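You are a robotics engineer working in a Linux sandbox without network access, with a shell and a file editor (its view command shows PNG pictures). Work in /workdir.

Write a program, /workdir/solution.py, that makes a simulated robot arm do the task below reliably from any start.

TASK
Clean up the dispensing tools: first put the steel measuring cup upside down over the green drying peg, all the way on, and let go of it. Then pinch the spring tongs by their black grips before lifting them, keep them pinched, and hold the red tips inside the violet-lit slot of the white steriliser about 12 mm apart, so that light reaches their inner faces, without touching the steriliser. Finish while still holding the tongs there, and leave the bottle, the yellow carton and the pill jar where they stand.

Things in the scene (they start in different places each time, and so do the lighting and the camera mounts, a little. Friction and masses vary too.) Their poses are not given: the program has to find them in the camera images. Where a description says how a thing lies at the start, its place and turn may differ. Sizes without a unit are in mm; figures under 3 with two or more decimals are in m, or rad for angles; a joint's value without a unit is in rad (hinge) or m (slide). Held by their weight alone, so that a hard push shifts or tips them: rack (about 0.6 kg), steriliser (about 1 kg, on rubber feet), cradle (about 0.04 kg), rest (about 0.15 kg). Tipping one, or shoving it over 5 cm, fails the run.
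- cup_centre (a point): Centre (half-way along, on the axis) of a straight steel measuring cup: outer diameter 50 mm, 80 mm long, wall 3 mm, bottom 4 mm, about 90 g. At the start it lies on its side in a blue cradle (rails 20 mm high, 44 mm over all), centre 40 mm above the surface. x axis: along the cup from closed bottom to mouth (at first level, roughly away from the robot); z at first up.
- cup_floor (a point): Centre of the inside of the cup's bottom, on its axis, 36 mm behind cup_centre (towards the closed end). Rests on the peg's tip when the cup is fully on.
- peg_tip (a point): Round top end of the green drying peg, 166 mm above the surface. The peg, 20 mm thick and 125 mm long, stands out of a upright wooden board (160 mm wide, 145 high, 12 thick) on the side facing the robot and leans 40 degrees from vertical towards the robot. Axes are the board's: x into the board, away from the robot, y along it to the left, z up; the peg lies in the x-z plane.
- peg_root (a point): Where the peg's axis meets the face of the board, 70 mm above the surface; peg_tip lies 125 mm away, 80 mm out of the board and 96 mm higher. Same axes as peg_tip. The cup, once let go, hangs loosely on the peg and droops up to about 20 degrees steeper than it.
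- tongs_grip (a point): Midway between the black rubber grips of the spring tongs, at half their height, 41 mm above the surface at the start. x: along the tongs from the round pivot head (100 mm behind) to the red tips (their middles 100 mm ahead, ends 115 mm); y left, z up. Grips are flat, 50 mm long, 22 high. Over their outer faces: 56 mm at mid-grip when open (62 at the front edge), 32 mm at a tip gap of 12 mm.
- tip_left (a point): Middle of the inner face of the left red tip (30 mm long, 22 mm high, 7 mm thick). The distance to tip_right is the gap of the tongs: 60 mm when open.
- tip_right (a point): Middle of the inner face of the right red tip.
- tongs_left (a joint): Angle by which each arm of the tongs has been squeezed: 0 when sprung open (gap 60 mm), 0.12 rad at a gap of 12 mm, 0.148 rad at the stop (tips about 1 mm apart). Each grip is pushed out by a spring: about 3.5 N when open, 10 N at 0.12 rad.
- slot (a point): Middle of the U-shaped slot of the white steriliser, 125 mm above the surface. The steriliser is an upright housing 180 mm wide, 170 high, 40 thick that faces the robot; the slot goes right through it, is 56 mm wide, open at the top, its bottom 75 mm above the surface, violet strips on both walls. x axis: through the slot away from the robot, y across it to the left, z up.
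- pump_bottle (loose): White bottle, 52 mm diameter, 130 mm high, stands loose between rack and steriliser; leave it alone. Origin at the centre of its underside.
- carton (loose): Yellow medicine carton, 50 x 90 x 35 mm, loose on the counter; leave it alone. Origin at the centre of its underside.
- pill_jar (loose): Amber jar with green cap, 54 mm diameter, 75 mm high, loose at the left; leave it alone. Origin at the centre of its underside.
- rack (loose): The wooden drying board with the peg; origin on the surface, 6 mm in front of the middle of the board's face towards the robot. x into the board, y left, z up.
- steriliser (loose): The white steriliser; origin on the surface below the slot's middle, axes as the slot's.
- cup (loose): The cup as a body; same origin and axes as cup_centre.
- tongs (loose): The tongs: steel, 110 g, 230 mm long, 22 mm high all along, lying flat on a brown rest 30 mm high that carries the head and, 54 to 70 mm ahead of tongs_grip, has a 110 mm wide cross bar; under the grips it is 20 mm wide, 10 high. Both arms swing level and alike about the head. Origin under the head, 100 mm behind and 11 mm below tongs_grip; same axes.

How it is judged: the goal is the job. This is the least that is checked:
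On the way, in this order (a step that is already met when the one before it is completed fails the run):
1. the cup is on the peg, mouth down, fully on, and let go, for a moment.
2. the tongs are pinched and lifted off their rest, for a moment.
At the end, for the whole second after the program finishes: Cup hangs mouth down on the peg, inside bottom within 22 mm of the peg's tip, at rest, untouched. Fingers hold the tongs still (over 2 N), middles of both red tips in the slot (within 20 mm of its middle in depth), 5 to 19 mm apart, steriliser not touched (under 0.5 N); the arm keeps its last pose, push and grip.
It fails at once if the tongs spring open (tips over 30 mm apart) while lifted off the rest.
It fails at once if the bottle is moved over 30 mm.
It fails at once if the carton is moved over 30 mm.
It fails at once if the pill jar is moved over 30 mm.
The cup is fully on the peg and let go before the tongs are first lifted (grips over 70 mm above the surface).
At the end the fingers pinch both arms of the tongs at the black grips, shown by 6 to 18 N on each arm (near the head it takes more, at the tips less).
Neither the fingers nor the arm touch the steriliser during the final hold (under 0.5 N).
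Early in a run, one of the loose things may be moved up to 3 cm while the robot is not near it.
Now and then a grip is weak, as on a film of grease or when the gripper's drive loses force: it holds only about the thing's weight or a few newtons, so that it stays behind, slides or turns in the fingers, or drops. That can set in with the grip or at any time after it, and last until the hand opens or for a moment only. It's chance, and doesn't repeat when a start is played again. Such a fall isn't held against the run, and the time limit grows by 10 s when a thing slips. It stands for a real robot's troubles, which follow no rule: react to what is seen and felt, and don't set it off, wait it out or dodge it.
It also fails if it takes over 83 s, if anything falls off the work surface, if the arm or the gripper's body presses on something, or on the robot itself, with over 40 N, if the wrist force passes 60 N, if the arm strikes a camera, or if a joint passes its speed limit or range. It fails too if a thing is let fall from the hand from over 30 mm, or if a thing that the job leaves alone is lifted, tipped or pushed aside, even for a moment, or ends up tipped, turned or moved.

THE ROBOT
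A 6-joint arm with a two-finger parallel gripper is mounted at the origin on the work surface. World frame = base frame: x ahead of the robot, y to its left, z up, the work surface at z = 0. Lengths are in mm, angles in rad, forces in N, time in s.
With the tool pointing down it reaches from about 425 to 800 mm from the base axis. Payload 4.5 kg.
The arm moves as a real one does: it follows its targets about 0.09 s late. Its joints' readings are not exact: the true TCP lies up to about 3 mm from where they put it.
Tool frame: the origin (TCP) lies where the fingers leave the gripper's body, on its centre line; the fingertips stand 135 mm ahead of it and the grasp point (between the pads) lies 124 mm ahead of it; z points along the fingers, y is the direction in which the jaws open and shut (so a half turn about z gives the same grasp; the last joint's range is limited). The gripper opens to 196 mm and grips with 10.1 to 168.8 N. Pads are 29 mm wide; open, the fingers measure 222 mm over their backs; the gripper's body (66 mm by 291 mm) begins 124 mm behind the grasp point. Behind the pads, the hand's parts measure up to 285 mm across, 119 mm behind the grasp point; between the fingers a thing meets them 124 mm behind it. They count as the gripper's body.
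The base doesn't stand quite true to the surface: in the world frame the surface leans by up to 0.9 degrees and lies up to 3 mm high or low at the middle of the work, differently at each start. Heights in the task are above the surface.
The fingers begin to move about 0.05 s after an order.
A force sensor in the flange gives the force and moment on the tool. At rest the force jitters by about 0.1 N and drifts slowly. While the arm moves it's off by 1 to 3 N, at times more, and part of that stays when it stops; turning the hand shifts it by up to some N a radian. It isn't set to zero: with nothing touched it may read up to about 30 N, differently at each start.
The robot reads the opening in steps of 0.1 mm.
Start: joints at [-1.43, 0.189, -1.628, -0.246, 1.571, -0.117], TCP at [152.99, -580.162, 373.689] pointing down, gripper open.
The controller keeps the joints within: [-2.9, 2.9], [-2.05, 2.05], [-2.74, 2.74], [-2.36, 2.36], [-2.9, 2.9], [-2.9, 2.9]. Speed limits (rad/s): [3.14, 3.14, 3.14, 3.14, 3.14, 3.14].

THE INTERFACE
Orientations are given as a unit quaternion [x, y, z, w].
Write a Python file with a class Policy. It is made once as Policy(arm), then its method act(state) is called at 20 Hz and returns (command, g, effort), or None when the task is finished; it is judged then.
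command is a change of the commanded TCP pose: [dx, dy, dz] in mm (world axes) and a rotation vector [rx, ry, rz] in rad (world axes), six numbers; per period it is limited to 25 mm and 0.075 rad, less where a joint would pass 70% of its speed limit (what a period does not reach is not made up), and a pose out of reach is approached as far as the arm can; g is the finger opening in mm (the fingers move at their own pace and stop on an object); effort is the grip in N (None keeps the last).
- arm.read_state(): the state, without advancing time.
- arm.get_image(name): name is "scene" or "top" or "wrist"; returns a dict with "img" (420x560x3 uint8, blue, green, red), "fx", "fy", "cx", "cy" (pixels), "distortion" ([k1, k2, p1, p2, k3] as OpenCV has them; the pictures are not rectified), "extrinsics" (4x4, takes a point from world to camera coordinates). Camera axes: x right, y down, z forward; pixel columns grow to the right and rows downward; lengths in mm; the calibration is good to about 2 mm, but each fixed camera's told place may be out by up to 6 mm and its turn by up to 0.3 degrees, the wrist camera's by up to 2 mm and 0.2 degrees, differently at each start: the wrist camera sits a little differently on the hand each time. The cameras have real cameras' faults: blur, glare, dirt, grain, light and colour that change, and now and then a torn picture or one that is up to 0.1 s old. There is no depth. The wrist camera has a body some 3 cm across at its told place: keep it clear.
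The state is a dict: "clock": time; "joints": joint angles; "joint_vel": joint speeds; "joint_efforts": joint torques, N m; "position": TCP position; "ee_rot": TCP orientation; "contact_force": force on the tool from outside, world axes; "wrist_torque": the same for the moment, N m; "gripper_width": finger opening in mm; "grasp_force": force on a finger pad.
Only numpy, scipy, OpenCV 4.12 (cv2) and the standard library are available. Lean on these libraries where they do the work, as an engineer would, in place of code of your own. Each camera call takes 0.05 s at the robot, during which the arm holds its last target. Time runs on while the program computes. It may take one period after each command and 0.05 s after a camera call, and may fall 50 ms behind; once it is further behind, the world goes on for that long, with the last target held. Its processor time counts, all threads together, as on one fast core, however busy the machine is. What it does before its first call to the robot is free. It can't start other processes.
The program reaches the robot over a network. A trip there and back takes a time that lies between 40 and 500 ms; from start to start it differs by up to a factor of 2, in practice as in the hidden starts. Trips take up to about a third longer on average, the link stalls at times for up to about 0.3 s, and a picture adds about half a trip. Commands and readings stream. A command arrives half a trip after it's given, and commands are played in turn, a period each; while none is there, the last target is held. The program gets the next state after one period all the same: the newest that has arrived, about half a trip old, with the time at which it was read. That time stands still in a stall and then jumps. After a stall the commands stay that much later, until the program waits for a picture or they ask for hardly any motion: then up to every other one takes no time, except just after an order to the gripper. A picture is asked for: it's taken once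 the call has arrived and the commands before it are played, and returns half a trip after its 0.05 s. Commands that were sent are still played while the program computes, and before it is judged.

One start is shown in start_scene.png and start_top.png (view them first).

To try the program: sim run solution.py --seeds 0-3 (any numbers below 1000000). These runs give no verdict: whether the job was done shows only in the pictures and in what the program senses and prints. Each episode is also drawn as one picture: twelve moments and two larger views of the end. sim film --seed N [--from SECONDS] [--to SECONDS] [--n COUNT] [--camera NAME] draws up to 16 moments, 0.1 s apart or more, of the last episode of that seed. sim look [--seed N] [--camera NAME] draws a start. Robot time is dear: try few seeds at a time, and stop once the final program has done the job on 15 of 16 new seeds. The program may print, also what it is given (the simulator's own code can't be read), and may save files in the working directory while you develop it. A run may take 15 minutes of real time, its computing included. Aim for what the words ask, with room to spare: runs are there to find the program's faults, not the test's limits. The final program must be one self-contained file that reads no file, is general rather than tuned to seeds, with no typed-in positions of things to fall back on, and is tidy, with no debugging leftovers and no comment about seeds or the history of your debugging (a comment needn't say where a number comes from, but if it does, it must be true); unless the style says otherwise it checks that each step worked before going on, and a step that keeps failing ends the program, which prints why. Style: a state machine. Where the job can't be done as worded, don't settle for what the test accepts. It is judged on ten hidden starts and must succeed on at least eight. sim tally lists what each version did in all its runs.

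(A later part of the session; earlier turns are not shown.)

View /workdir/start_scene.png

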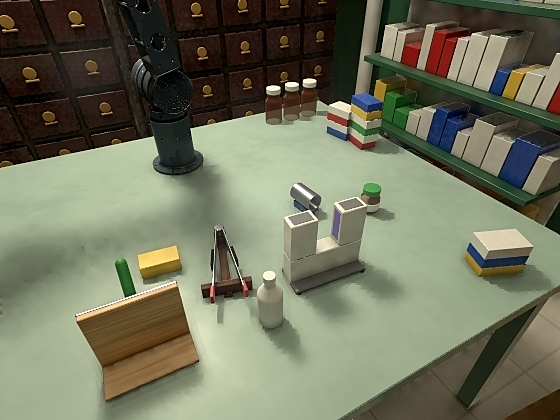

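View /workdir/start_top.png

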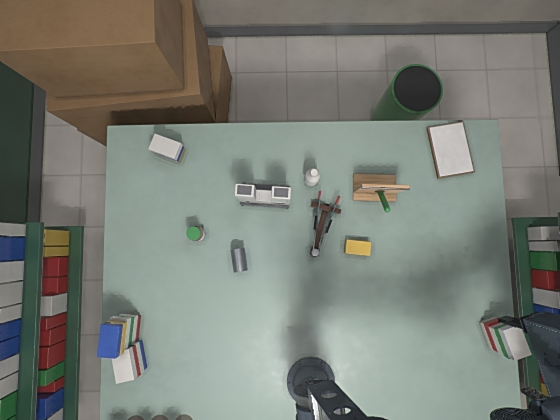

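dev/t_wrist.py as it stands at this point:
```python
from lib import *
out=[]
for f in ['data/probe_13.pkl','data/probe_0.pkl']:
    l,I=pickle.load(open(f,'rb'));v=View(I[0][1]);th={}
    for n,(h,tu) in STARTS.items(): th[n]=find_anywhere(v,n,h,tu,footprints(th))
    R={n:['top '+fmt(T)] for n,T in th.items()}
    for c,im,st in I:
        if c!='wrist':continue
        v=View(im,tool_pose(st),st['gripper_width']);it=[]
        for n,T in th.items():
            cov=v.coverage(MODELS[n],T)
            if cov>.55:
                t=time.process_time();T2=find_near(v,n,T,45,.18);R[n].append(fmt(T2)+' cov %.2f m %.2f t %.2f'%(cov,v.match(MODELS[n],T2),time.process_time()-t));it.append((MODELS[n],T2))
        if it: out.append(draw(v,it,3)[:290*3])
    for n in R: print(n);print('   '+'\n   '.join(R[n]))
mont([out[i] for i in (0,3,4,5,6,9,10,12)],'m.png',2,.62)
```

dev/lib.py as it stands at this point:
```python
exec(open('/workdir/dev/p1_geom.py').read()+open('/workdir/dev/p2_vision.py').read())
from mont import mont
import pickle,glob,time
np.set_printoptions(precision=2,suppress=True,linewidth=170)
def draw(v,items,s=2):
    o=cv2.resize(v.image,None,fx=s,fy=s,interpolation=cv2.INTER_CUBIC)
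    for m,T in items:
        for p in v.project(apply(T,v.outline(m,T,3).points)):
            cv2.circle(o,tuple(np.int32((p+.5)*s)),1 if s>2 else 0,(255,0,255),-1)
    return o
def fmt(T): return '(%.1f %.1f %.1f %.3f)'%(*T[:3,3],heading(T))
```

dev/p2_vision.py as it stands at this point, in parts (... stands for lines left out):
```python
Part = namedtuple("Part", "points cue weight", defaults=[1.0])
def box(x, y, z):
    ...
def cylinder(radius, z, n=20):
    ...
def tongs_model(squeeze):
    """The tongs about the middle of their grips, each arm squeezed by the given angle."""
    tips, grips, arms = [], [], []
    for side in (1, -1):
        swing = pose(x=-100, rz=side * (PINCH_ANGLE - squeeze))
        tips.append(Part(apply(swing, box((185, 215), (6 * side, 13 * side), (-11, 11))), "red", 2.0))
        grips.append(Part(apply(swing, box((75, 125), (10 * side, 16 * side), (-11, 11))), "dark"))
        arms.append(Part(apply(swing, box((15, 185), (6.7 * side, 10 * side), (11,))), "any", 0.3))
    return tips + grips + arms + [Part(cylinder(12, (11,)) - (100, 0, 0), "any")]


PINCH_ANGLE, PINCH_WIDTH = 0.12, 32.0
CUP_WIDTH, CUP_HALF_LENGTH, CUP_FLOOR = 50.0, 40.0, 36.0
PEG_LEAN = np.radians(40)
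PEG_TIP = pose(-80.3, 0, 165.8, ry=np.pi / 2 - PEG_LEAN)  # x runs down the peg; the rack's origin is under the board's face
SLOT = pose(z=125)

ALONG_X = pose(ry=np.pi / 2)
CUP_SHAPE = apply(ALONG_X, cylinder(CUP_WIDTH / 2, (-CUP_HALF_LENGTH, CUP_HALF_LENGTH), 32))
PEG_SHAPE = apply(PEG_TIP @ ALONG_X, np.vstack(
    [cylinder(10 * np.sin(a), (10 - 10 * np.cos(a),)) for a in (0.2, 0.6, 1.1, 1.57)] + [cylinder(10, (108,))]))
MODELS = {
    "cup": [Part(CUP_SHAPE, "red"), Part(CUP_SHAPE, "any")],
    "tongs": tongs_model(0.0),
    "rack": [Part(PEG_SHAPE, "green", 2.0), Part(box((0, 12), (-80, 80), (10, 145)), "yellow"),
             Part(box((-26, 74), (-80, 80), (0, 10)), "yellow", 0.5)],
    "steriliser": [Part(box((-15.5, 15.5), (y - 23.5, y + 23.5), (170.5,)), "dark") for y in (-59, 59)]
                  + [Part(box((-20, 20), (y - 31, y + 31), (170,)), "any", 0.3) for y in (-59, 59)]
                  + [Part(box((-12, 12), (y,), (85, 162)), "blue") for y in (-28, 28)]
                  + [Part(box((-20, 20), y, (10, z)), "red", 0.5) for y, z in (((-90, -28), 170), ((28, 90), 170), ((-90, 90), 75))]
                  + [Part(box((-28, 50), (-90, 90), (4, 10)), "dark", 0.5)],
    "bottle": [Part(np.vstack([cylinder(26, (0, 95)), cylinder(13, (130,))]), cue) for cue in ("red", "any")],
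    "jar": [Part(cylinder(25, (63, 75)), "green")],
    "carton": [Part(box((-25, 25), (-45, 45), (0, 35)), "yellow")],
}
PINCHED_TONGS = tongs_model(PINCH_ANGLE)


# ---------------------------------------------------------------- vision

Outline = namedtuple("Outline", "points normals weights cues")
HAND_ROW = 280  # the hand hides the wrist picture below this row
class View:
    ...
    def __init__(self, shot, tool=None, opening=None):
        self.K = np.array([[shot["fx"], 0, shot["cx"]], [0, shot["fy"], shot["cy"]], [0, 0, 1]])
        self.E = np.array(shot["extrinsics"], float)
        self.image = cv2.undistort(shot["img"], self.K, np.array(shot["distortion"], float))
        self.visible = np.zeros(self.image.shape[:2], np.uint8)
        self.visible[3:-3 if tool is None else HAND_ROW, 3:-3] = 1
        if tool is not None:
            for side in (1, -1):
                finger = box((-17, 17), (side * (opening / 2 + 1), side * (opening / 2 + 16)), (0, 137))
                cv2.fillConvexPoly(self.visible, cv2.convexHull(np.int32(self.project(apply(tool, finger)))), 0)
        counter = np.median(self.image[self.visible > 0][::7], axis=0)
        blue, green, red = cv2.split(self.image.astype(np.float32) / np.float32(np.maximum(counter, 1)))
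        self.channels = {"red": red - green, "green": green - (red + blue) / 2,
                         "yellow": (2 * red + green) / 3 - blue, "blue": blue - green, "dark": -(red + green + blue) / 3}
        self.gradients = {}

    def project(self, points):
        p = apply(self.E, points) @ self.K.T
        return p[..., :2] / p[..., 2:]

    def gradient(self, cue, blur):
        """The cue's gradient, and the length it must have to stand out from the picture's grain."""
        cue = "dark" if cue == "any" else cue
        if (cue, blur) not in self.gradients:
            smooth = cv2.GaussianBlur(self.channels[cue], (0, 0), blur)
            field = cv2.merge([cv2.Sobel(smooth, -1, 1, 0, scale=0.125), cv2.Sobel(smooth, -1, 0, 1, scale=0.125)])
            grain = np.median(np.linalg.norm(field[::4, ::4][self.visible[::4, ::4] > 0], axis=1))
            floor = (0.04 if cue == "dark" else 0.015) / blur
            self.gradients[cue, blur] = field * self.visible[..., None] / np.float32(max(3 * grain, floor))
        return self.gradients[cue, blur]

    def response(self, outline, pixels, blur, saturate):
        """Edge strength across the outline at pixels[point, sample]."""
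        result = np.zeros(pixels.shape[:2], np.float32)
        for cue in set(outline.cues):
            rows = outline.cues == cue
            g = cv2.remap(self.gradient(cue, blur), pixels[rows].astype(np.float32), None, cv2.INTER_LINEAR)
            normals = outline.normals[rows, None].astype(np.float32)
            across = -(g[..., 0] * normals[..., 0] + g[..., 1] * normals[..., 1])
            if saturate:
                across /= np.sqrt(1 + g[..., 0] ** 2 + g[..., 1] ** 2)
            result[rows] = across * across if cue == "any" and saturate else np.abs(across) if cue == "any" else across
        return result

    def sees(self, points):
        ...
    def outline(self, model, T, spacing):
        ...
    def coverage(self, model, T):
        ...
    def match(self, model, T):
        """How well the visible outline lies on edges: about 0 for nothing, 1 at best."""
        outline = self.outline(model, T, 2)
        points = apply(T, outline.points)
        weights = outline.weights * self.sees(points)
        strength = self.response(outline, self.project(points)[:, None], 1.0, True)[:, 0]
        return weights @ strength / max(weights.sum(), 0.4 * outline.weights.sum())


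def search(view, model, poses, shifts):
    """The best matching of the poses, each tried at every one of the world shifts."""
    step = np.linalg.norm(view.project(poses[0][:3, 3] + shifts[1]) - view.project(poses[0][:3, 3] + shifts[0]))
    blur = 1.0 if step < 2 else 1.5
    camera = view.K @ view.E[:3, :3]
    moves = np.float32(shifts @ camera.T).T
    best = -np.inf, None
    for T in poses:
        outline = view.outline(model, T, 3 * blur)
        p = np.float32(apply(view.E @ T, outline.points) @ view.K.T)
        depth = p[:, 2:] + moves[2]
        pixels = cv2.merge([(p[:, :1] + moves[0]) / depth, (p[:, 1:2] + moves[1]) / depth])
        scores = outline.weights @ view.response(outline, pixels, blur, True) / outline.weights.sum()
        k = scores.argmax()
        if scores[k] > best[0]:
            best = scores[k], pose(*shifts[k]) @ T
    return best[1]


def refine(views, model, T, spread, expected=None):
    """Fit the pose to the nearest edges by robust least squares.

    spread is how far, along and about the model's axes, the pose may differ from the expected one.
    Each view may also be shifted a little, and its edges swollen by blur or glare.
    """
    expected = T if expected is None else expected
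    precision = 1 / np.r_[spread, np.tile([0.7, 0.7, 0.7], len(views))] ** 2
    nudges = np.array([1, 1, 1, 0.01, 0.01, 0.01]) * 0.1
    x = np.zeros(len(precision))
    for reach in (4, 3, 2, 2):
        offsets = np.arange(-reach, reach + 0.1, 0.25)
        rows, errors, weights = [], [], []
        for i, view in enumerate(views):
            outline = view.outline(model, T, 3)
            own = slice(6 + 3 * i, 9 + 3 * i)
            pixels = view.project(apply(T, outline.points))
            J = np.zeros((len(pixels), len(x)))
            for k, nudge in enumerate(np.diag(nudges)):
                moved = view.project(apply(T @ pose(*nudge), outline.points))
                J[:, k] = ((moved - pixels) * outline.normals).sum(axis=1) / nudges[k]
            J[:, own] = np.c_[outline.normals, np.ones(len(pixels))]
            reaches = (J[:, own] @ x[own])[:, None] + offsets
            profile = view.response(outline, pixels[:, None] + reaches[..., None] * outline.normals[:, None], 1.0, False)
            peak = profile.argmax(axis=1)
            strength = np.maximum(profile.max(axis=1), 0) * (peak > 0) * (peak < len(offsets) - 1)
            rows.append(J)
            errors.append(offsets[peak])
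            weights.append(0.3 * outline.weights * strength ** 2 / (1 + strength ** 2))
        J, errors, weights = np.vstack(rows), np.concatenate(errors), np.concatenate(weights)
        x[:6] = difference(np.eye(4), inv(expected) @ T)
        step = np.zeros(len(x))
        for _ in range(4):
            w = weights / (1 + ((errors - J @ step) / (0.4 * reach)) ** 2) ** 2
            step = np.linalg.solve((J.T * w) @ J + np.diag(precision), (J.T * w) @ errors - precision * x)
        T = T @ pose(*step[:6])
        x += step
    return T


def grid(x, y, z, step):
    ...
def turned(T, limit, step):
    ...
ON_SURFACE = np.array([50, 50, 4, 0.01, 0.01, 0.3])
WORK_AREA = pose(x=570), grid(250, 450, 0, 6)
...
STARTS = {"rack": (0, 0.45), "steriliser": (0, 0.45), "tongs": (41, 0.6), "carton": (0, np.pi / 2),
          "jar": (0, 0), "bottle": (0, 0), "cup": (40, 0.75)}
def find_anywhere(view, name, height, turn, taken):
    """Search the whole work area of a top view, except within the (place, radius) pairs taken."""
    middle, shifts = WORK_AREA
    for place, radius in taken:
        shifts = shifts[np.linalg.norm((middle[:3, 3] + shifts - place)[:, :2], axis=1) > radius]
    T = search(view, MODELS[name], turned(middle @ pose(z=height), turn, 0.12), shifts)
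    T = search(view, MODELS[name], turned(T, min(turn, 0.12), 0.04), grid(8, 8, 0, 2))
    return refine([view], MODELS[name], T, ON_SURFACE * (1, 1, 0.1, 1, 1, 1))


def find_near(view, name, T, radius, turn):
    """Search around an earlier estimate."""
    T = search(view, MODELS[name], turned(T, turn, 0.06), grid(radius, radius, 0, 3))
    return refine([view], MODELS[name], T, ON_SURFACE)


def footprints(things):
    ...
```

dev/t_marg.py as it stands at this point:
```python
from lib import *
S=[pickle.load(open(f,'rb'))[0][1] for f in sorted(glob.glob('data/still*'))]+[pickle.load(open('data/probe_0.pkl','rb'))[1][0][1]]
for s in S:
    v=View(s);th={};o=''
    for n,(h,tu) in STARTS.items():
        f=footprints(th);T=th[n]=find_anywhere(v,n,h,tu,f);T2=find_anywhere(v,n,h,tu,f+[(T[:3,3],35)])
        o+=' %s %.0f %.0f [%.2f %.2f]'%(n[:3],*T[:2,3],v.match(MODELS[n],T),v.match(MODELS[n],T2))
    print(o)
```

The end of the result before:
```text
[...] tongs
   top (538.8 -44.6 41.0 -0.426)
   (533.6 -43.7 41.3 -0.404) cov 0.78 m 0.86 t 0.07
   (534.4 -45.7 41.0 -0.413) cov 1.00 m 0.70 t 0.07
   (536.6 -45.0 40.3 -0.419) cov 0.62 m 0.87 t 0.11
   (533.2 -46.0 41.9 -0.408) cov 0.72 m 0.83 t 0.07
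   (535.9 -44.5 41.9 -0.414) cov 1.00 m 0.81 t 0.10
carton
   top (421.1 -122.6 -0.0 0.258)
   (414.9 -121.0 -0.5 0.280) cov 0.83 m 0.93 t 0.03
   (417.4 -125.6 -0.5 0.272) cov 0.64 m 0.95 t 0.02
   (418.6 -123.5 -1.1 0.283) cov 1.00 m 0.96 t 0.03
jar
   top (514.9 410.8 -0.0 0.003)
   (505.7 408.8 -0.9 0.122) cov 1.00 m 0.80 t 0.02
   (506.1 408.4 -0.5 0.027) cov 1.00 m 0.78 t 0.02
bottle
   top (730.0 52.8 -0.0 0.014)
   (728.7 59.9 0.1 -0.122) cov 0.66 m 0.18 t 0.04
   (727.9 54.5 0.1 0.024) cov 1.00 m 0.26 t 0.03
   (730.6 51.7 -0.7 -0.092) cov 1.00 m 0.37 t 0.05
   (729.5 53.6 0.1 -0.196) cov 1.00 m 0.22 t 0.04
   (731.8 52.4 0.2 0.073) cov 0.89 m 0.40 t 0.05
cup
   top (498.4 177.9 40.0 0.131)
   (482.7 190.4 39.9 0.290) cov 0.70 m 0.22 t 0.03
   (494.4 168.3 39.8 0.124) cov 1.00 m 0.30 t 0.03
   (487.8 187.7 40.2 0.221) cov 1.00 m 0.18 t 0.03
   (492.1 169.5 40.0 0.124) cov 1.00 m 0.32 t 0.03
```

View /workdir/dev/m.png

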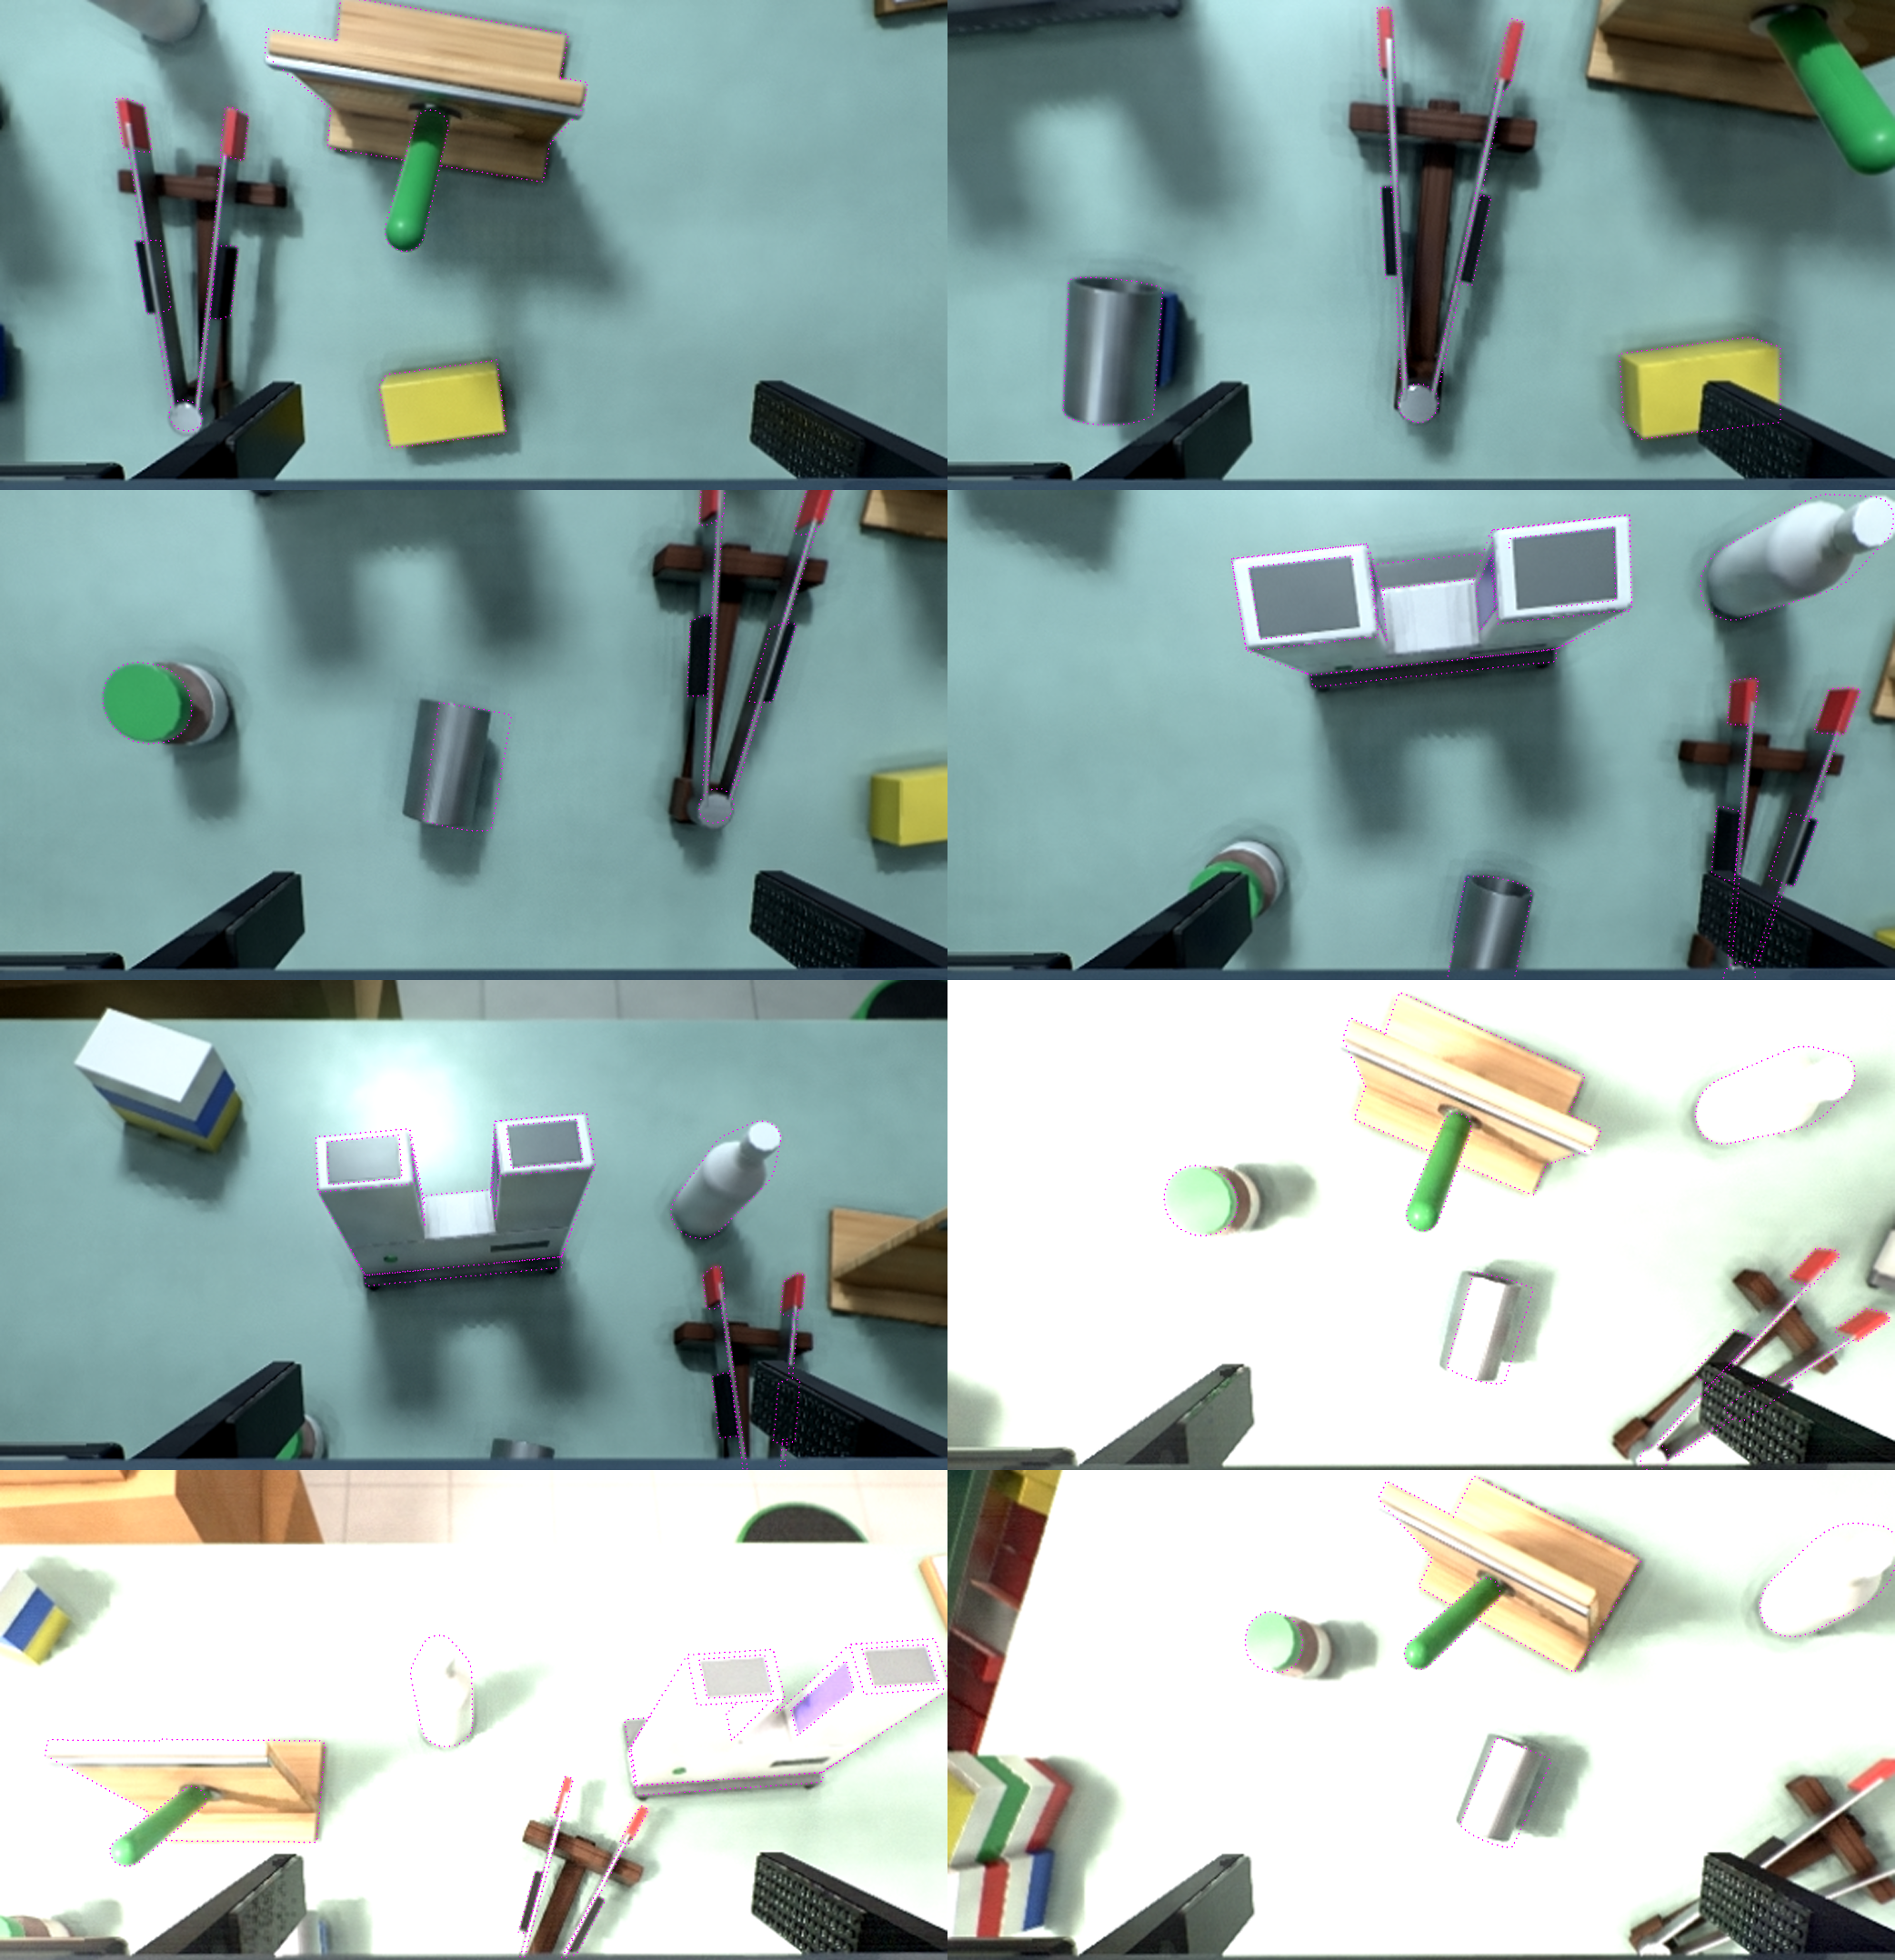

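```bash
cd /workdir/dev; cat > t_z.py <<'E'
from lib import *
l,I=pickle.load(open('data/probe_13.pkl','rb'))
out=[]
def crop(v,m,T,h=45,s=6):
    c=v.project(T[:3,3]).astype(int);o=draw(v,[(m,T)],s);o=cv2.copyMakeBorder(o,h*s,h*s,h*s,h*s,0)
    return o[c[1]*s:(c[1]+2*h)*s,c[0]*s:(c[0]+2*h)*s]
T=pose(473,191,40,rz=-.175)
for k in (4,5,6,7):
    _,im,st=I[k];v=View(im,tool_pose(st),196);out.append(crop(v,MODELS['cup'],T))
    if k==6:
        for c in ('red','blue','dark'):
            v.image=cv2.cvtColor(np.uint8(np.clip(128+v.channels[c]*(500 if c!='dark' else 200)+(150 if c=='dark' else 0),0,255)),cv2.COLOR_GRAY2BGR);out.append(crop(v,MODELS['cup'],T))
out.append(crop(View(I[1][1]),MODELS['cup'],T))
S=[pickle.load(open(f,'rb'))[0][1] for f in sorted(glob.glob('data/still*'))]
A=pickle.load(open('layouts.pkl','rb'))
for k in (0,2,6,9):
    v=View(S[k]);out.append(crop(v,MODELS['steriliser'],A[k]['steriliser']@pose(z=0),45))
mont(out,'m.png',4,.9)
E
python3 t_z.py
```

View /workdir/dev/m.png

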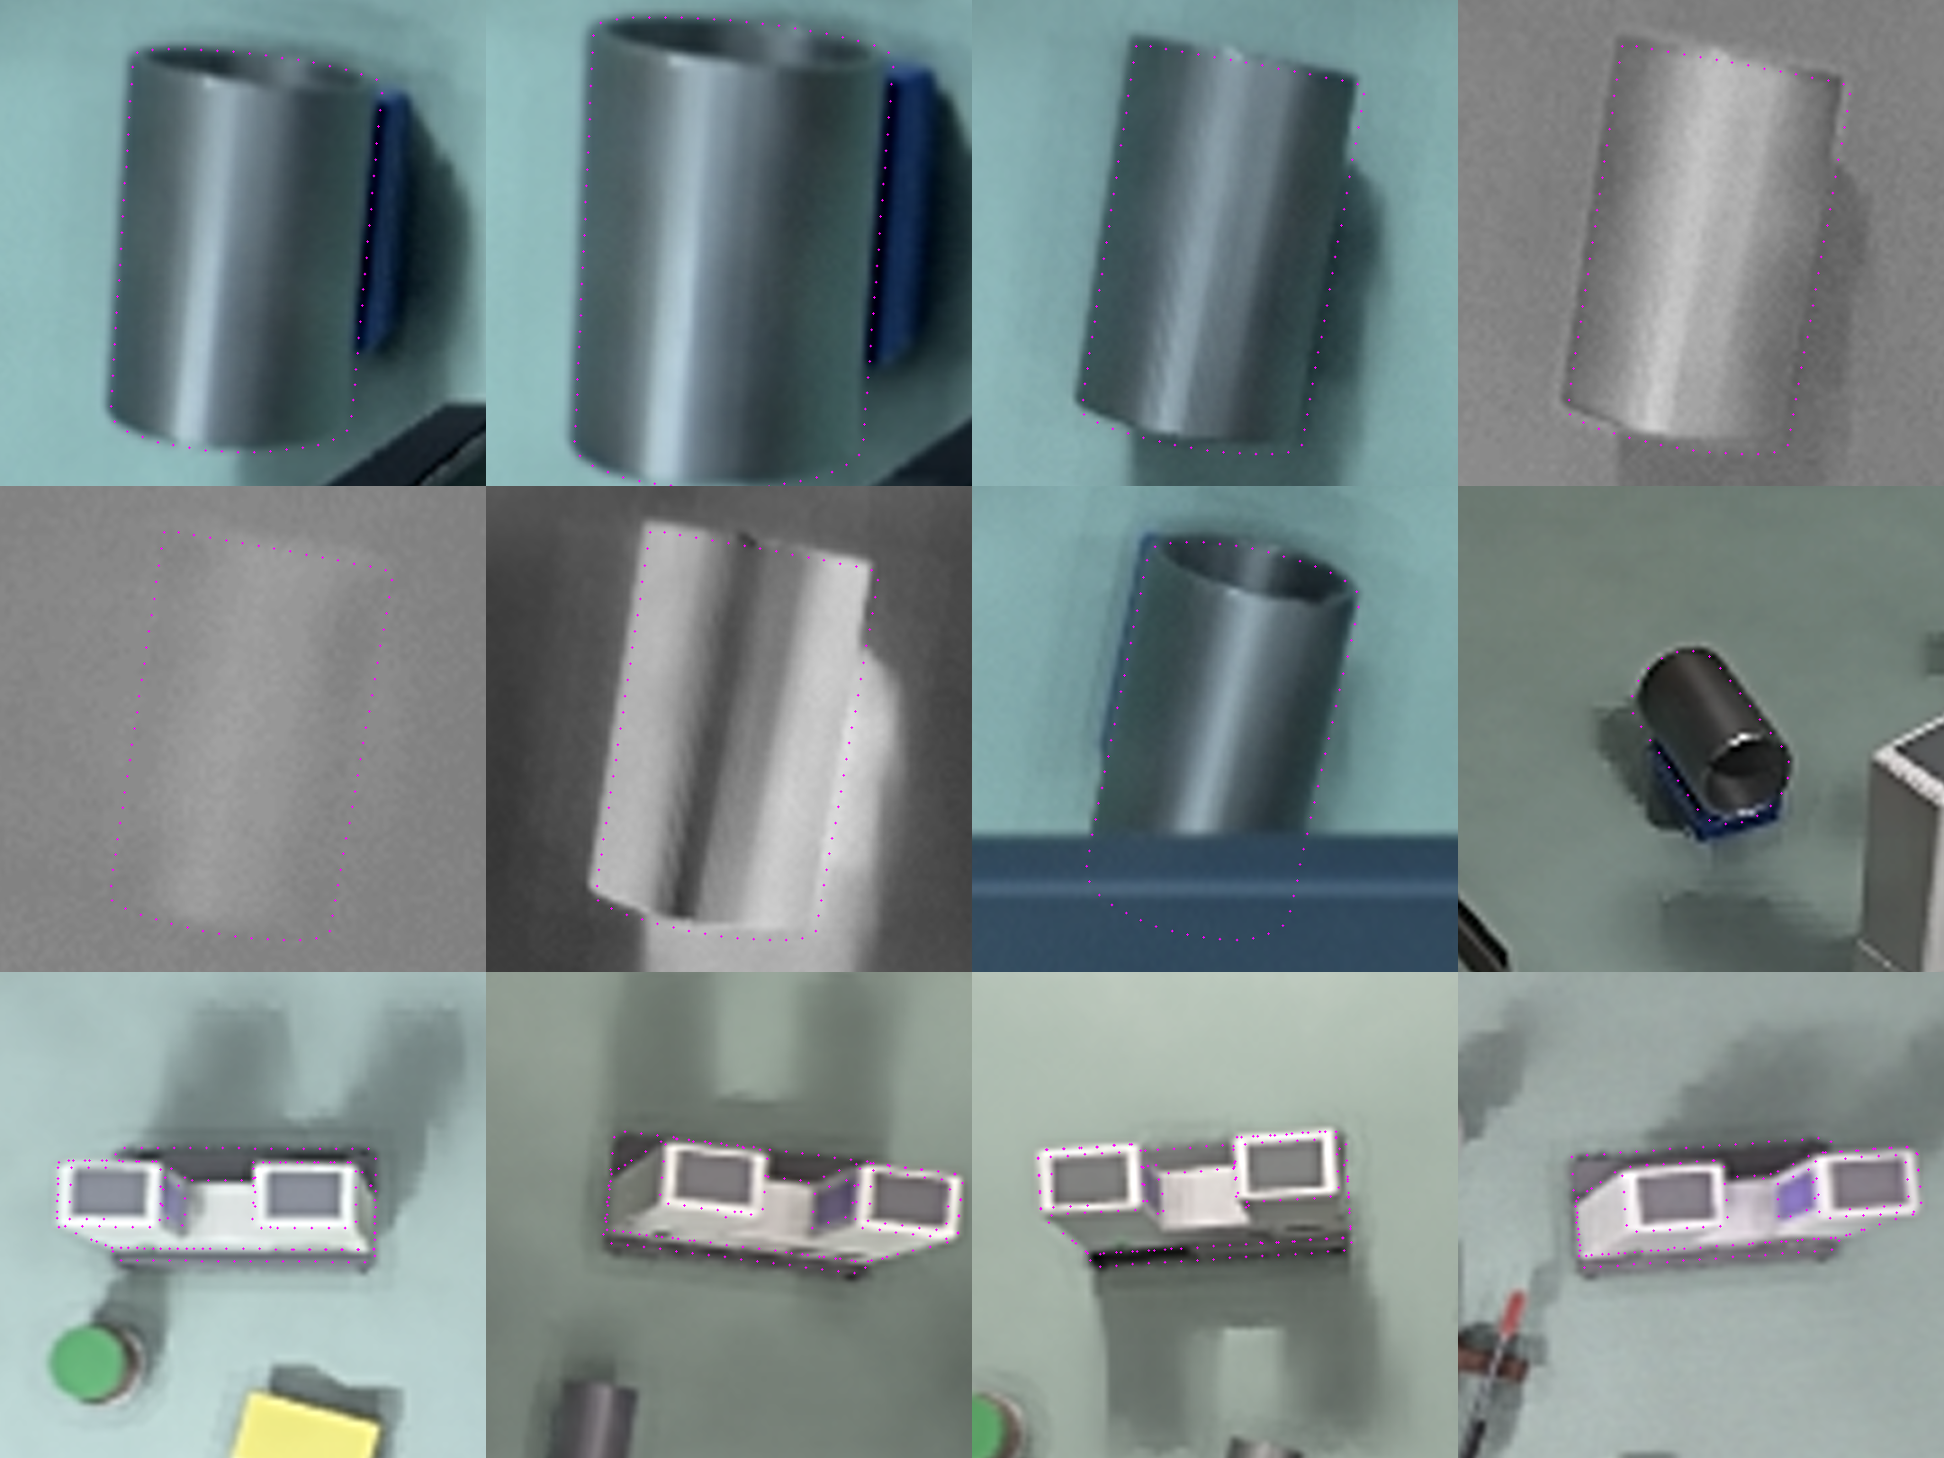

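```bash
cd /workdir; mkdir -p dev/tops; time (for s in $(seq 20 69); do f=$(sim look --seed $s --camera top | awk '{print $2}'); mv $f dev/tops/$s.png; done); cd dev
python3 - <<'E'
s=open('p2_vision.py').read()
s=s.replace('''[Part(CUP_SHAPE, "red"), Part(CUP_SHAPE, "any")]''','''[Part(CUP_SHAPE, "dark"), Part(CUP_SHAPE, "any", 0.5)]''')
s=s.replace('''Part(box((-28, 50), (-90, 90), (4, 10)), "dark", 0.5)''','''Part(box((-33, 50), (-90, 90), (2, 10)), "red", 0.5)''')
s=s.replace('''PINCHED_TONGS =''','''# From afar the lying cup shows best by the grey band on top, where it does not mirror the counter.
FAR_MODELS = {**MODELS, "cup": [Part(box((-40, 40), (-16, 16), (18,)), "red", 2.0)] + MODELS["cup"]}
PINCHED_TONGS =''')
s=s.replace('''        self.channels = {"red": red - green, "green": green - (red + blue) / 2,
                         "yellow": (2 * red + green) / 3 - blue, "blue": blue - green, "dark": -(red + green + blue) / 3}
''','''        light = (red + green + blue) / 3
        blue, green, red = (colour / (0.6 * light + 0.4) for colour in (blue, green, red))
        self.channels = {"red": red - green, "green": green - (red + blue) / 2, "blue": blue - green,
                         "yellow": (2 * red + green) / 3 - blue, "dark": -light}
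''')
a=s.index("def search(");b=s.index("def refine(")
s=s[:a]+'''def search(view, model, poses, shifts, count=1):
    """Try each pose at every one of the world shifts; the best few results that lie apart."""
    moves = np.float32(shifts @ (view.K @ view.E[:3, :3]).T).T
    scores = []
    for T in poses:
        outline = view.outline(model, T, 4)
        p = np.float32(apply(view.E @ T, outline.points) @ view.K.T)
        depth = p[:, 2:] + moves[2]
        pixels = cv2.merge([(p[:, :1] + moves[0]) / depth, (p[:, 1:2] + moves[1]) / depth])
        scores.append(outline.weights @ view.response(outline, pixels, True) / outline.weights.sum())
    scores, found = np.array(scores), []
    for _ in range(count):
        i, k = np.unravel_index(scores.argmax(), scores.shape)
        found.append(pose(*shifts[k]) @ poses[i])
        scores[:, np.linalg.norm(shifts - shifts[k], axis=1) < 20] = -np.inf
    return found


'''+s[b:]
a=s.index("    def gradient(");b=s.index("        result = np.zeros(pixels")
s=s[:a]+'''    def gradient(self, cue):
        """The cue's gradient, scaled so that an edge which just stands out from the grain has length 1."""
        cue = "dark" if cue == "any" else cue
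        if cue not in self.gradients:
            smooth = cv2.GaussianBlur(self.channels[cue], (0, 0), 0.8 if cue == "dark" else 1.2)
            field = cv2.merge([cv2.Sobel(smooth, -1, 1, 0, scale=0.125), cv2.Sobel(smooth, -1, 0, 1, scale=0.125)])
            grain = np.median(np.linalg.norm(field[::4, ::4][self.visible[::4, ::4] > 0], axis=1))
            unit = max(3 * grain, 0.04 if cue == "dark" else 0.015)
            self.gradients[cue] = field * self.visible[..., None] / np.float32(unit)
        return self.gradients[cue]

    def response(self, outline, pixels, saturate):
        """Edge strength across the outline at pixels[point, sample]."""
'''+s[b:]
s=s.replace("self.gradient(cue, blur)","self.gradient(cue)").replace(", 1.0, True)",", True)").replace(", 1.0, False)",", False)")
a=s.index("    T = search(view, MODELS[name], turned(middle");b=s.index("def find_near")
s=s[:a]+'''    model = FAR_MODELS[name]
    found = [search(view, model, turned(T, min(turn, 0.06), 0.06), grid(6, 6, 0, 2))[0]
             for T in search(view, model, turned(middle @ pose(z=height), turn, 0.12), shifts, 4)]
    return max(found, key=lambda T: view.match(model, T))


'''+s[b:]
s=s.replace("grid(radius, radius, 0, 3))","grid(radius, radius, 0, 2))[0]")
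open('p2_vision.py','w').write(s)
E
cat > t_marg.py <<'E'
from lib import *
from multiprocessing import Pool
S=[pickle.load(open(f,'rb'))[0][1] for f in sorted(glob.glob('data/still*'))]+[pickle.load(open('data/probe_0.pkl','rb'))[1][0][1]]
S+=[{**S[6],'img':cv2.imread(f)} for f in sorted(glob.glob('tops/*'))]
def one(s):
    v=View(s);th={};o='';t=0
    for n,(h,tu) in STARTS.items():
        f=footprints(th);t0=time.process_time();T=th[n]=find_anywhere(v,n,h,tu,f);t+=time.process_time()-t0
        T2=find_anywhere(v,n,h,tu,f+[(T[:3,3],45)]) if n in('steriliser','cup','bottle') else None
        o+=' %s %.0f %.0f %.2f [%.2f %.2f]'%(n[:3],*T[:2,3],heading(T),v.match(FAR_MODELS[n],T),v.match(FAR_MODELS[n],T2)) if T2 is not None else ' %s [%.2f]'%(n[:3],v.match(FAR_MODELS[n],T))
    return '%.1f'%t+o,th,draw(v,[(MODELS[n],T) for n,T in th.items()],2)[140*2:290*2,165*2:435*2]
R=Pool(4).map(one,S)
for i,r in enumerate(R):print(i,r[0])
pickle.dump([r[1] for r in R],open('layouts.pkl','wb'))
mont([r[2] for r in R[13:37]],'m.png',4);mont([r[2] for r in R[37:]],'m2.png',4)
E
export OMP_NUM_THREADS=1; python3 t_marg.py;python3 t_wrist.py | grep -A6 -E "^cup|^ster"
```

```text
0 1.3 rac [0.96] ste 620 274 -0.06 [0.73 0.28] ton [0.80] car [0.96] jar [0.98] bot 720 -22 0.00 [0.67 0.45] cup 484 -206 -0.06 [0.58 0.46]
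1 1.2 rac [0.95] ste 638 -240 -0.12 [0.77 0.36] ton [0.77] car [0.95] jar [0.98] bot 738 -56 0.00 [0.71 0.39] cup 502 -196 -0.06 [0.42 0.34]
2 1.1 rac [0.96] ste 632 -264 -0.12 [0.76 0.38] ton [0.75] car [0.95] jar [0.98] bot 724 0 0.00 [0.76 0.48] cup 476 -156 -0.12 [0.74 0.35]
3 1.1 rac [0.96] ste 698 148 -0.12 [0.72 0.29] ton [0.81] car [0.96] jar [0.98] bot 768 -36 0.00 [0.72 0.52] cup 488 154 -0.06 [0.73 0.40]
4 1.5 rac [0.97] ste 674 222 -0.18 [0.69 0.39] ton [0.83] car [0.96] jar [0.97] bot 706 -14 0.00 [0.76 0.48] cup 452 164 -0.06 [0.68 0.34]
5 1.1 rac [0.94] ste 648 -174 -0.06 [0.70 0.29] ton [0.75] car [0.96] jar [0.98] bot 710 6 0.00 [0.68 0.42] cup 524 -106 -0.24 [0.61 0.41]
6 1.1 rac [0.96] ste 672 224 0.12 [0.74 0.31] ton [0.69] car [0.95] jar [0.98] bot 732 8 0.00 [0.67 0.45] cup 474 186 -0.12 [0.60 0.40]
7 1.1 rac [0.95] ste 638 -236 -0.06 [0.74 0.46] ton [0.83] car [0.96] jar [0.98] bot 758 16 0.00 [0.70 0.52] cup 520 108 -0.30 [0.56 0.42]
8 1.5 rac [0.94] ste 644 236 0.12 [0.64 0.39] ton [0.75] car [0.93] jar [0.96] bot 736 -28 0.00 [0.55 0.34] cup 526 -190 -0.30 [0.47 0.38]
9 1.1 rac [0.94] ste 674 -230 0.12 [0.82 0.35] ton [0.77] car [0.95] jar [0.98] bot 720 -24 0.00 [0.75 0.43] cup 442 -156 -0.06 [0.59 0.42]
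10 1.1 rac [0.91] ste 610 -240 -0.12 [0.62 0.31] ton [0.70] car [0.94] jar [0.97] bot 718 -40 0.00 [0.34 0.27] cup 498 -172 0.06 [0.35 0.27]
11 1.1 rac [0.96] ste 624 284 -0.12 [0.75 0.32] ton [0.72] car [0.95] jar [0.98] bot 710 24 0.00 [0.68 0.39] cup 522 192 -0.12 [0.45 0.33]
12 1.5 rac [0.84] ste 688 -218 0.06 [0.82 0.47] ton [0.80] car [0.96] jar [0.88] bot 730 52 0.00 [0.74 0.41] cup 500 180 0.18 [0.50 0.38]
13 1.2 rac [0.95] ste 620 206 0.18 [0.51 0.32] ton [0.77] car [0.95] jar [0.53] bot 686 12 0.00 [0.62 0.45] cup 430 202 -0.06 [0.66 0.38]
14 1.1 rac [0.93] ste 612 -214 -0.06 [0.70 0.39] ton [0.74] car [0.96] jar [0.97] bot 682 94 0.00 [0.61 0.53] cup 510 212 0.42 [0.71 0.49]
15 1.0 rac [0.95] ste 654 162 0.12 [0.72 0.34] ton [0.82] car [0.93] jar [0.98] bot 732 14 0.00 [0.70 0.41] cup 522 -180 0.00 [0.52 0.44]
16 1.1 rac [0.94] ste 706 -144 -0.06 [0.55 0.33] ton [0.74] car [0.94] jar [0.98] bot 772 46 0.00 [0.57 0.45] cup 538 -168 -0.18 [0.69 0.41]
17 1.1 rac [0.96] ste 632 154 -0.12 [0.73 0.37] ton [0.83] car [0.96] jar [0.98] bot 738 4 0.00 [0.73 0.47] cup 512 188 0.18 [0.54 0.42]
18 1.1 rac [0.95] ste 656 -232 0.12 [0.57 0.41] ton [0.75] car [0.95] jar [0.97] bot 762 20 0.00 [0.57 0.44] cup 470 190 0.00 [0.71 0.43]
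19 1.1 rac [0.95] ste 674 -222 -0.12 [0.58 0.36] ton [0.72] car [0.95] jar [0.98] bot 720 34 0.00 [0.65 0.37] cup 458 -144 0.30 [0.53 0.36]
20 1.1 rac [0.95] ste 708 176 -0.06 [0.61 0.29] ton [0.83] car [0.94] jar [0.97] bot 738 4 0.00 [0.68 0.40] cup 488 204 0.36 [0.54 0.44]
21 1.1 rac [0.94] ste 652 -206 0.18 [0.62 0.31] ton [0.74] car [0.96] jar [0.97] bot 764 66 0.00 [0.65 0.46] cup 482 168 0.12 [0.60 0.42]
22 1.0 rac [0.94] ste 640 -232 0.00 [0.76 0.37] ton [0.78] car [0.95] jar [0.97] bot 732 -16 0.00 [0.72 0.45] cup 536 -168 0.36 [0.53 0.39]
23 1.1 rac [0.95] ste 644 -122 -0.06 [0.72 0.37] ton [0.80] car [0.96] jar [0.97] bot 716 38 0.00 [0.69 0.48] cup 432 126 0.30 [0.49 0.41]
24 1.0 rac [0.93] ste 610 274 -0.06 [0.65 0.30] ton [0.79] car [0.95] jar [0.97] bot 720 54 0.00 [0.60 0.37] cup 436 -190 0.18 [0.41 0.36]
25 1.0 rac [0.95] ste 662 290 0.12 [0.62 0.35] ton [0.81] car [0.96] jar [0.92] bot 716 44 0.00 [0.65 0.49] cup 528 134 0.12 [0.63 0.37]
26 1.0 rac [0.96] ste 632 248 0.00 [0.69 0.36] ton [0.77] car [0.96] jar [0.98] bot 778 28 0.00 [0.66 0.50] cup 444 218 -0.12 [0.64 0.37]
27 1.0 rac [0.95] ste 640 -192 0.12 [0.64 0.34] ton [0.71] car [0.95] jar [0.98] bot 722 10 0.00 [0.66 0.40] cup 466 222 0.06 [0.60 0.45]
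28 1.0 rac [0.94] ste 642 264 0.18 [0.74 0.36] ton [0.70] car [0.96] jar [0.98] bot 730 2 0.00 [0.64 0.50] cup 434 212 0.36 [0.65 0.48]
29 1.1 rac [0.93] ste 632 -218 0.12 [0.63 0.33] ton [0.72] car [0.96] jar [0.98] bot 734 22 0.00 [0.57 0.44] cup 504 202 0.06 [0.63 0.45]
30 1.1 rac [0.96] ste 620 230 -0.12 [0.67 0.38] ton [0.80] car [0.95] jar [0.97] bot 710 -54 0.00 [0.71 0.37] cup 466 248 0.00 [0.61 0.41]
31 1.0 rac [0.95] ste 648 -230 -0.06 [0.56 0.34] ton [0.78] car [0.95] jar [0.98] bot 738 8 0.00 [0.64 0.42] cup 486 194 0.18 [0.60 0.48]
32 1.0 rac [0.92] ste 636 198 -0.06 [0.57 0.30] ton [0.64] car [0.95] jar [0.98] bot 720 26 0.00 [0.59 0.38] cup 472 -210 -0.24 [0.50 0.41]
33 1.0 rac [0.96] ste 642 268 0.00 [0.72 0.42] ton [0.74] car [0.95] jar [0.97] bot 736 22 0.00 [0.72 0.40] cup 426 -226 0.00 [0.61 0.39]
34 1.0 rac [0.93] ste 714 -142 0.06 [0.69 0.33] ton [0.76] car [0.96] jar [0.98] bot 732 50 0.00 [0.48 0.45] cup 526 -120 0.06 [0.67 0.48]
35 1.1 rac [0.93] ste 682 -156 0.12 [0.60 0.35] ton [0.66] car [0.95] jar [0.98] bot 732 14 0.00 [0.62 0.45] cup 474 -102 0.12 [0.66 0.43]
36 1.0 rac [0.94] ste 676 -164 -0.06 [0.74 0.34] ton [0.71] car [0.96] jar [0.98] bot 718 12 0.00 [0.70 0.46] cup 420 230 -0.12 [0.64 0.37]
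37 1.0 rac [0.93] ste 684 -188 0.00 [0.74 0.38] ton [0.80] car [0.95] jar [0.95] bot 718 4 0.00 [0.67 0.41] cup 466 -90 0.48 [0.58 0.36]
38 1.0 rac [0.96] ste 658 -152 0.06 [0.74 0.37] ton [0.77] car [0.96] jar [0.98] bot 730 32 0.00 [0.72 0.50] cup 494 148 0.00 [0.66 0.46]
39 1.1 rac [0.94] ste 674 -198 0.12 [0.65 0.35] ton [0.68] car [0.94] jar [0.98] bot 776 60 0.00 [0.67 0.45] cup 486 -148 0.18 [0.59 0.47]
40 1.1 rac [0.94] ste 704 -178 0.18 [0.72 0.32] ton [0.77] car [0.96] jar [0.98] bot 766 36 0.00 [0.69 0.36] cup 446 146 0.06 [0.57 0.41]
41 1.1 rac [0.95] ste 628 -242 0.00 [0.71 0.30] ton [0.80] car [0.96] jar [0.97] bot 726 10 0.00 [0.69 0.46] cup 520 76 -0.18 [0.56 0.33]
42 1.0 rac [0.95] ste 678 -168 0.18 [0.72 0.38] ton [0.81] car [0.96] jar [0.98] bot 738 -14 0.00 [0.71 0.46] cup 496 166 -0.06 [0.54 0.44]
43 1.1 rac [0.94] ste 670 -216 0.06 [0.77 0.43] ton [0.80] car [0.95] jar [0.98] bot 722 50 0.00 [0.71 0.48] cup 452 280 -0.06 [0.52 0.38]
44 1.0 rac [0.97] ste 658 158 0.06 [0.67 0.45] ton [0.76] car [0.96] jar [0.97] bot 728 24 0.00 [0.58 0.47] cup 454 -102 -0.12 [0.55 0.42]
45 1.0 rac [0.96] ste 656 256 -0.12 [0.74 0.46] ton [0.71] car [0.96] jar [0.98] bot 704 84 0.00 [0.71 0.47] cup 760 -436 0.18 [0.42 0.41]
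46 1.1 rac [0.93] ste 670 278 0.12 [0.66 0.36] ton [0.79] car [0.95] jar [0.98] bot 756 -14 0.00 [0.69 0.43] cup 534 -132 0.18 [0.52 0.36]
47 1.1 rac [0.94] ste 660 264 0.00 [0.53 0.26] ton [0.72] car [0.95] jar [0.98] bot 744 6 0.00 [0.57 0.35] cup 444 -180 -0.42 [0.56 0.36]
48 1.1 rac [0.96] ste 658 282 0.12 [0.64 0.35] ton [0.74] car [0.96] jar [0.98] bot 772 -20 0.00 [0.68 0.46] cup 446 174 -0.12 [0.62 0.39]
49 1.1 rac [0.93] ste 698 -198 0.00 [0.50 0.27] ton [0.74] car [0.94] jar [0.98] bot 754 64 0.00 [0.46 0.34] cup 456 176 0.30 [0.45 0.32]
50 1.0 rac [0.95] ste 684 -192 0.12 [0.76 0.38] ton [0.79] car [0.96] jar [0.98] bot 764 -6 0.00 [0.71 0.41] cup 468 -196 0.24 [0.67 0.42]
51 1.0 rac [0.96] ste 604 272 -0.12 [0.76 0.34] ton [0.82] car [0.95] jar [0.98] bot 722 -24 0.00 [0.65 0.52] cup 506 162 0.30 [0.63 0.40]
52 1.0 rac [0.95] ste 654 286 0.12 [0.65 0.26] ton [0.78] car [0.95] jar [0.56] bot 728 58 0.00 [0.71 0.39] cup 478 -94 -0.12 [0.59 0.46]
53 1.0 rac [0.94] ste 634 162 0.18 [0.51 0.43] ton [0.75] car [0.96] jar [0.97] bot 778 22 0.00 [0.60 0.42] cup 498 -94 0.24 [0.61 0.41]
54 1.1 rac [0.94] ste 668 196 0.18 [0.64 0.31] ton [0.81] car [0.95] jar [0.98] bot 704 24 0.00 [0.70 0.39] cup 474 -154 0.12 [0.54 0.42]
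55 1.0 rac [0.94] ste 610 232 0.12 [0.66 0.38] ton [0.77] car [0.97] jar [0.98] bot 766 46 0.00 [0.61 0.50] cup 480 220 -0.06 [0.67 0.40]
56 1.1 rac [0.95] ste 656 242 0.00 [0.60 0.32] ton [0.77] car [0.95] jar [0.98] bot 750 104 0.00 [0.67 0.38] cup 550 152 -0.36 [0.49 0.39]
57 1.1 rac [0.96] ste 668 260 0.06 [0.68 0.33] ton [0.76] car [0.95] jar [0.98] bot 734 78 0.00 [0.67 0.48] cup 486 -112 0.18 [0.42 0.39]
58 1.1 rac [0.91] ste 598 216 -0.12 [0.61 0.33] ton [0.78] car [0.95] jar [0.96] bot 786 -34 0.00 [0.53 0.39] cup 600 -244 0.36 [0.44 0.44]
59 1.0 rac [0.96] ste 642 160 0.00 [0.69 0.32] ton [0.79] car [0.96] jar [0.98] bot 768 36 0.00 [0.63 0.50] cup 532 244 -0.18 [0.72 0.47]
60 1.1 rac [0.96] ste 678 166 -0.06 [0.72 0.42] ton [0.80] car [0.95] jar [0.98] bot 728 0 0.00 [0.74 0.49] cup 528 172 0.06 [0.59 0.34]
61 1.0 rac [0.96] ste 672 -252 0.06 [0.80 0.48] ton [0.76] car [0.96] jar [0.98] bot 710 18 0.00 [0.56 0.46] cup 434 128 0.24 [0.53 0.32]
62 1.0 rac [0.90] ste 690 -204 0.00 [0.57 0.31] ton [0.75] car [0.96] jar [0.95] bot 772 18 0.00 [0.57 0.37] cup 488 202 0.42 [0.44 0.34]
steriliser
   top (672.0 224.0 0.0 0.120)
   (695.8 235.9 3.1 0.102) cov 1.00 m 0.72 t 0.21
   (695.3 235.3 1.1 0.097) cov 1.00 m 0.53 t 0.18
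tongs
   top (542.0 -6.0 41.0 -0.120)
   (542.7 -5.7 42.2 -0.078) cov 0.97 m 0.85 t 0.11
--
cup
   top (474.0 186.0 40.0 -0.120)
   (473.5 192.0 40.0 -0.175) cov 0.89 m 0.52 t 0.05
   (473.0 192.5 39.4 -0.174) cov 0.88 m 0.52 t 0.05
   (475.1 192.4 39.9 -0.175) cov 1.00 m 0.49 t 0.05
   (474.7 192.5 40.7 -0.172) cov 0.64 m 0.83 t 0.04
rack
--
steriliser
   top (688.0 -218.0 0.0 0.060)
   (686.2 -216.3 -1.7 0.072) cov 0.71 m 0.33 t 0.25
   (685.7 -218.2 -1.0 0.078) cov 0.61 m 0.68 t 0.27
   (685.9 -218.0 -0.7 0.073) cov 0.96 m 0.47 t 0.18
tongs
   top (538.0 -44.0 41.0 -0.420)
--
cup
   top (500.0 180.0 40.0 0.180)
   (508.0 139.2 40.1 0.160) cov 0.70 m 0.27 t 0.04
   (493.0 176.8 39.9 0.153) cov 1.00 m 0.59 t 0.05
   (511.4 144.7 40.3 -0.051) cov 1.00 m 0.42 t 0.04
   (515.5 144.6 39.8 0.125) cov 1.00 m 0.67 t 0.04

real	2m52.049s
user	0m2.031s
sys	0m0.713s
```

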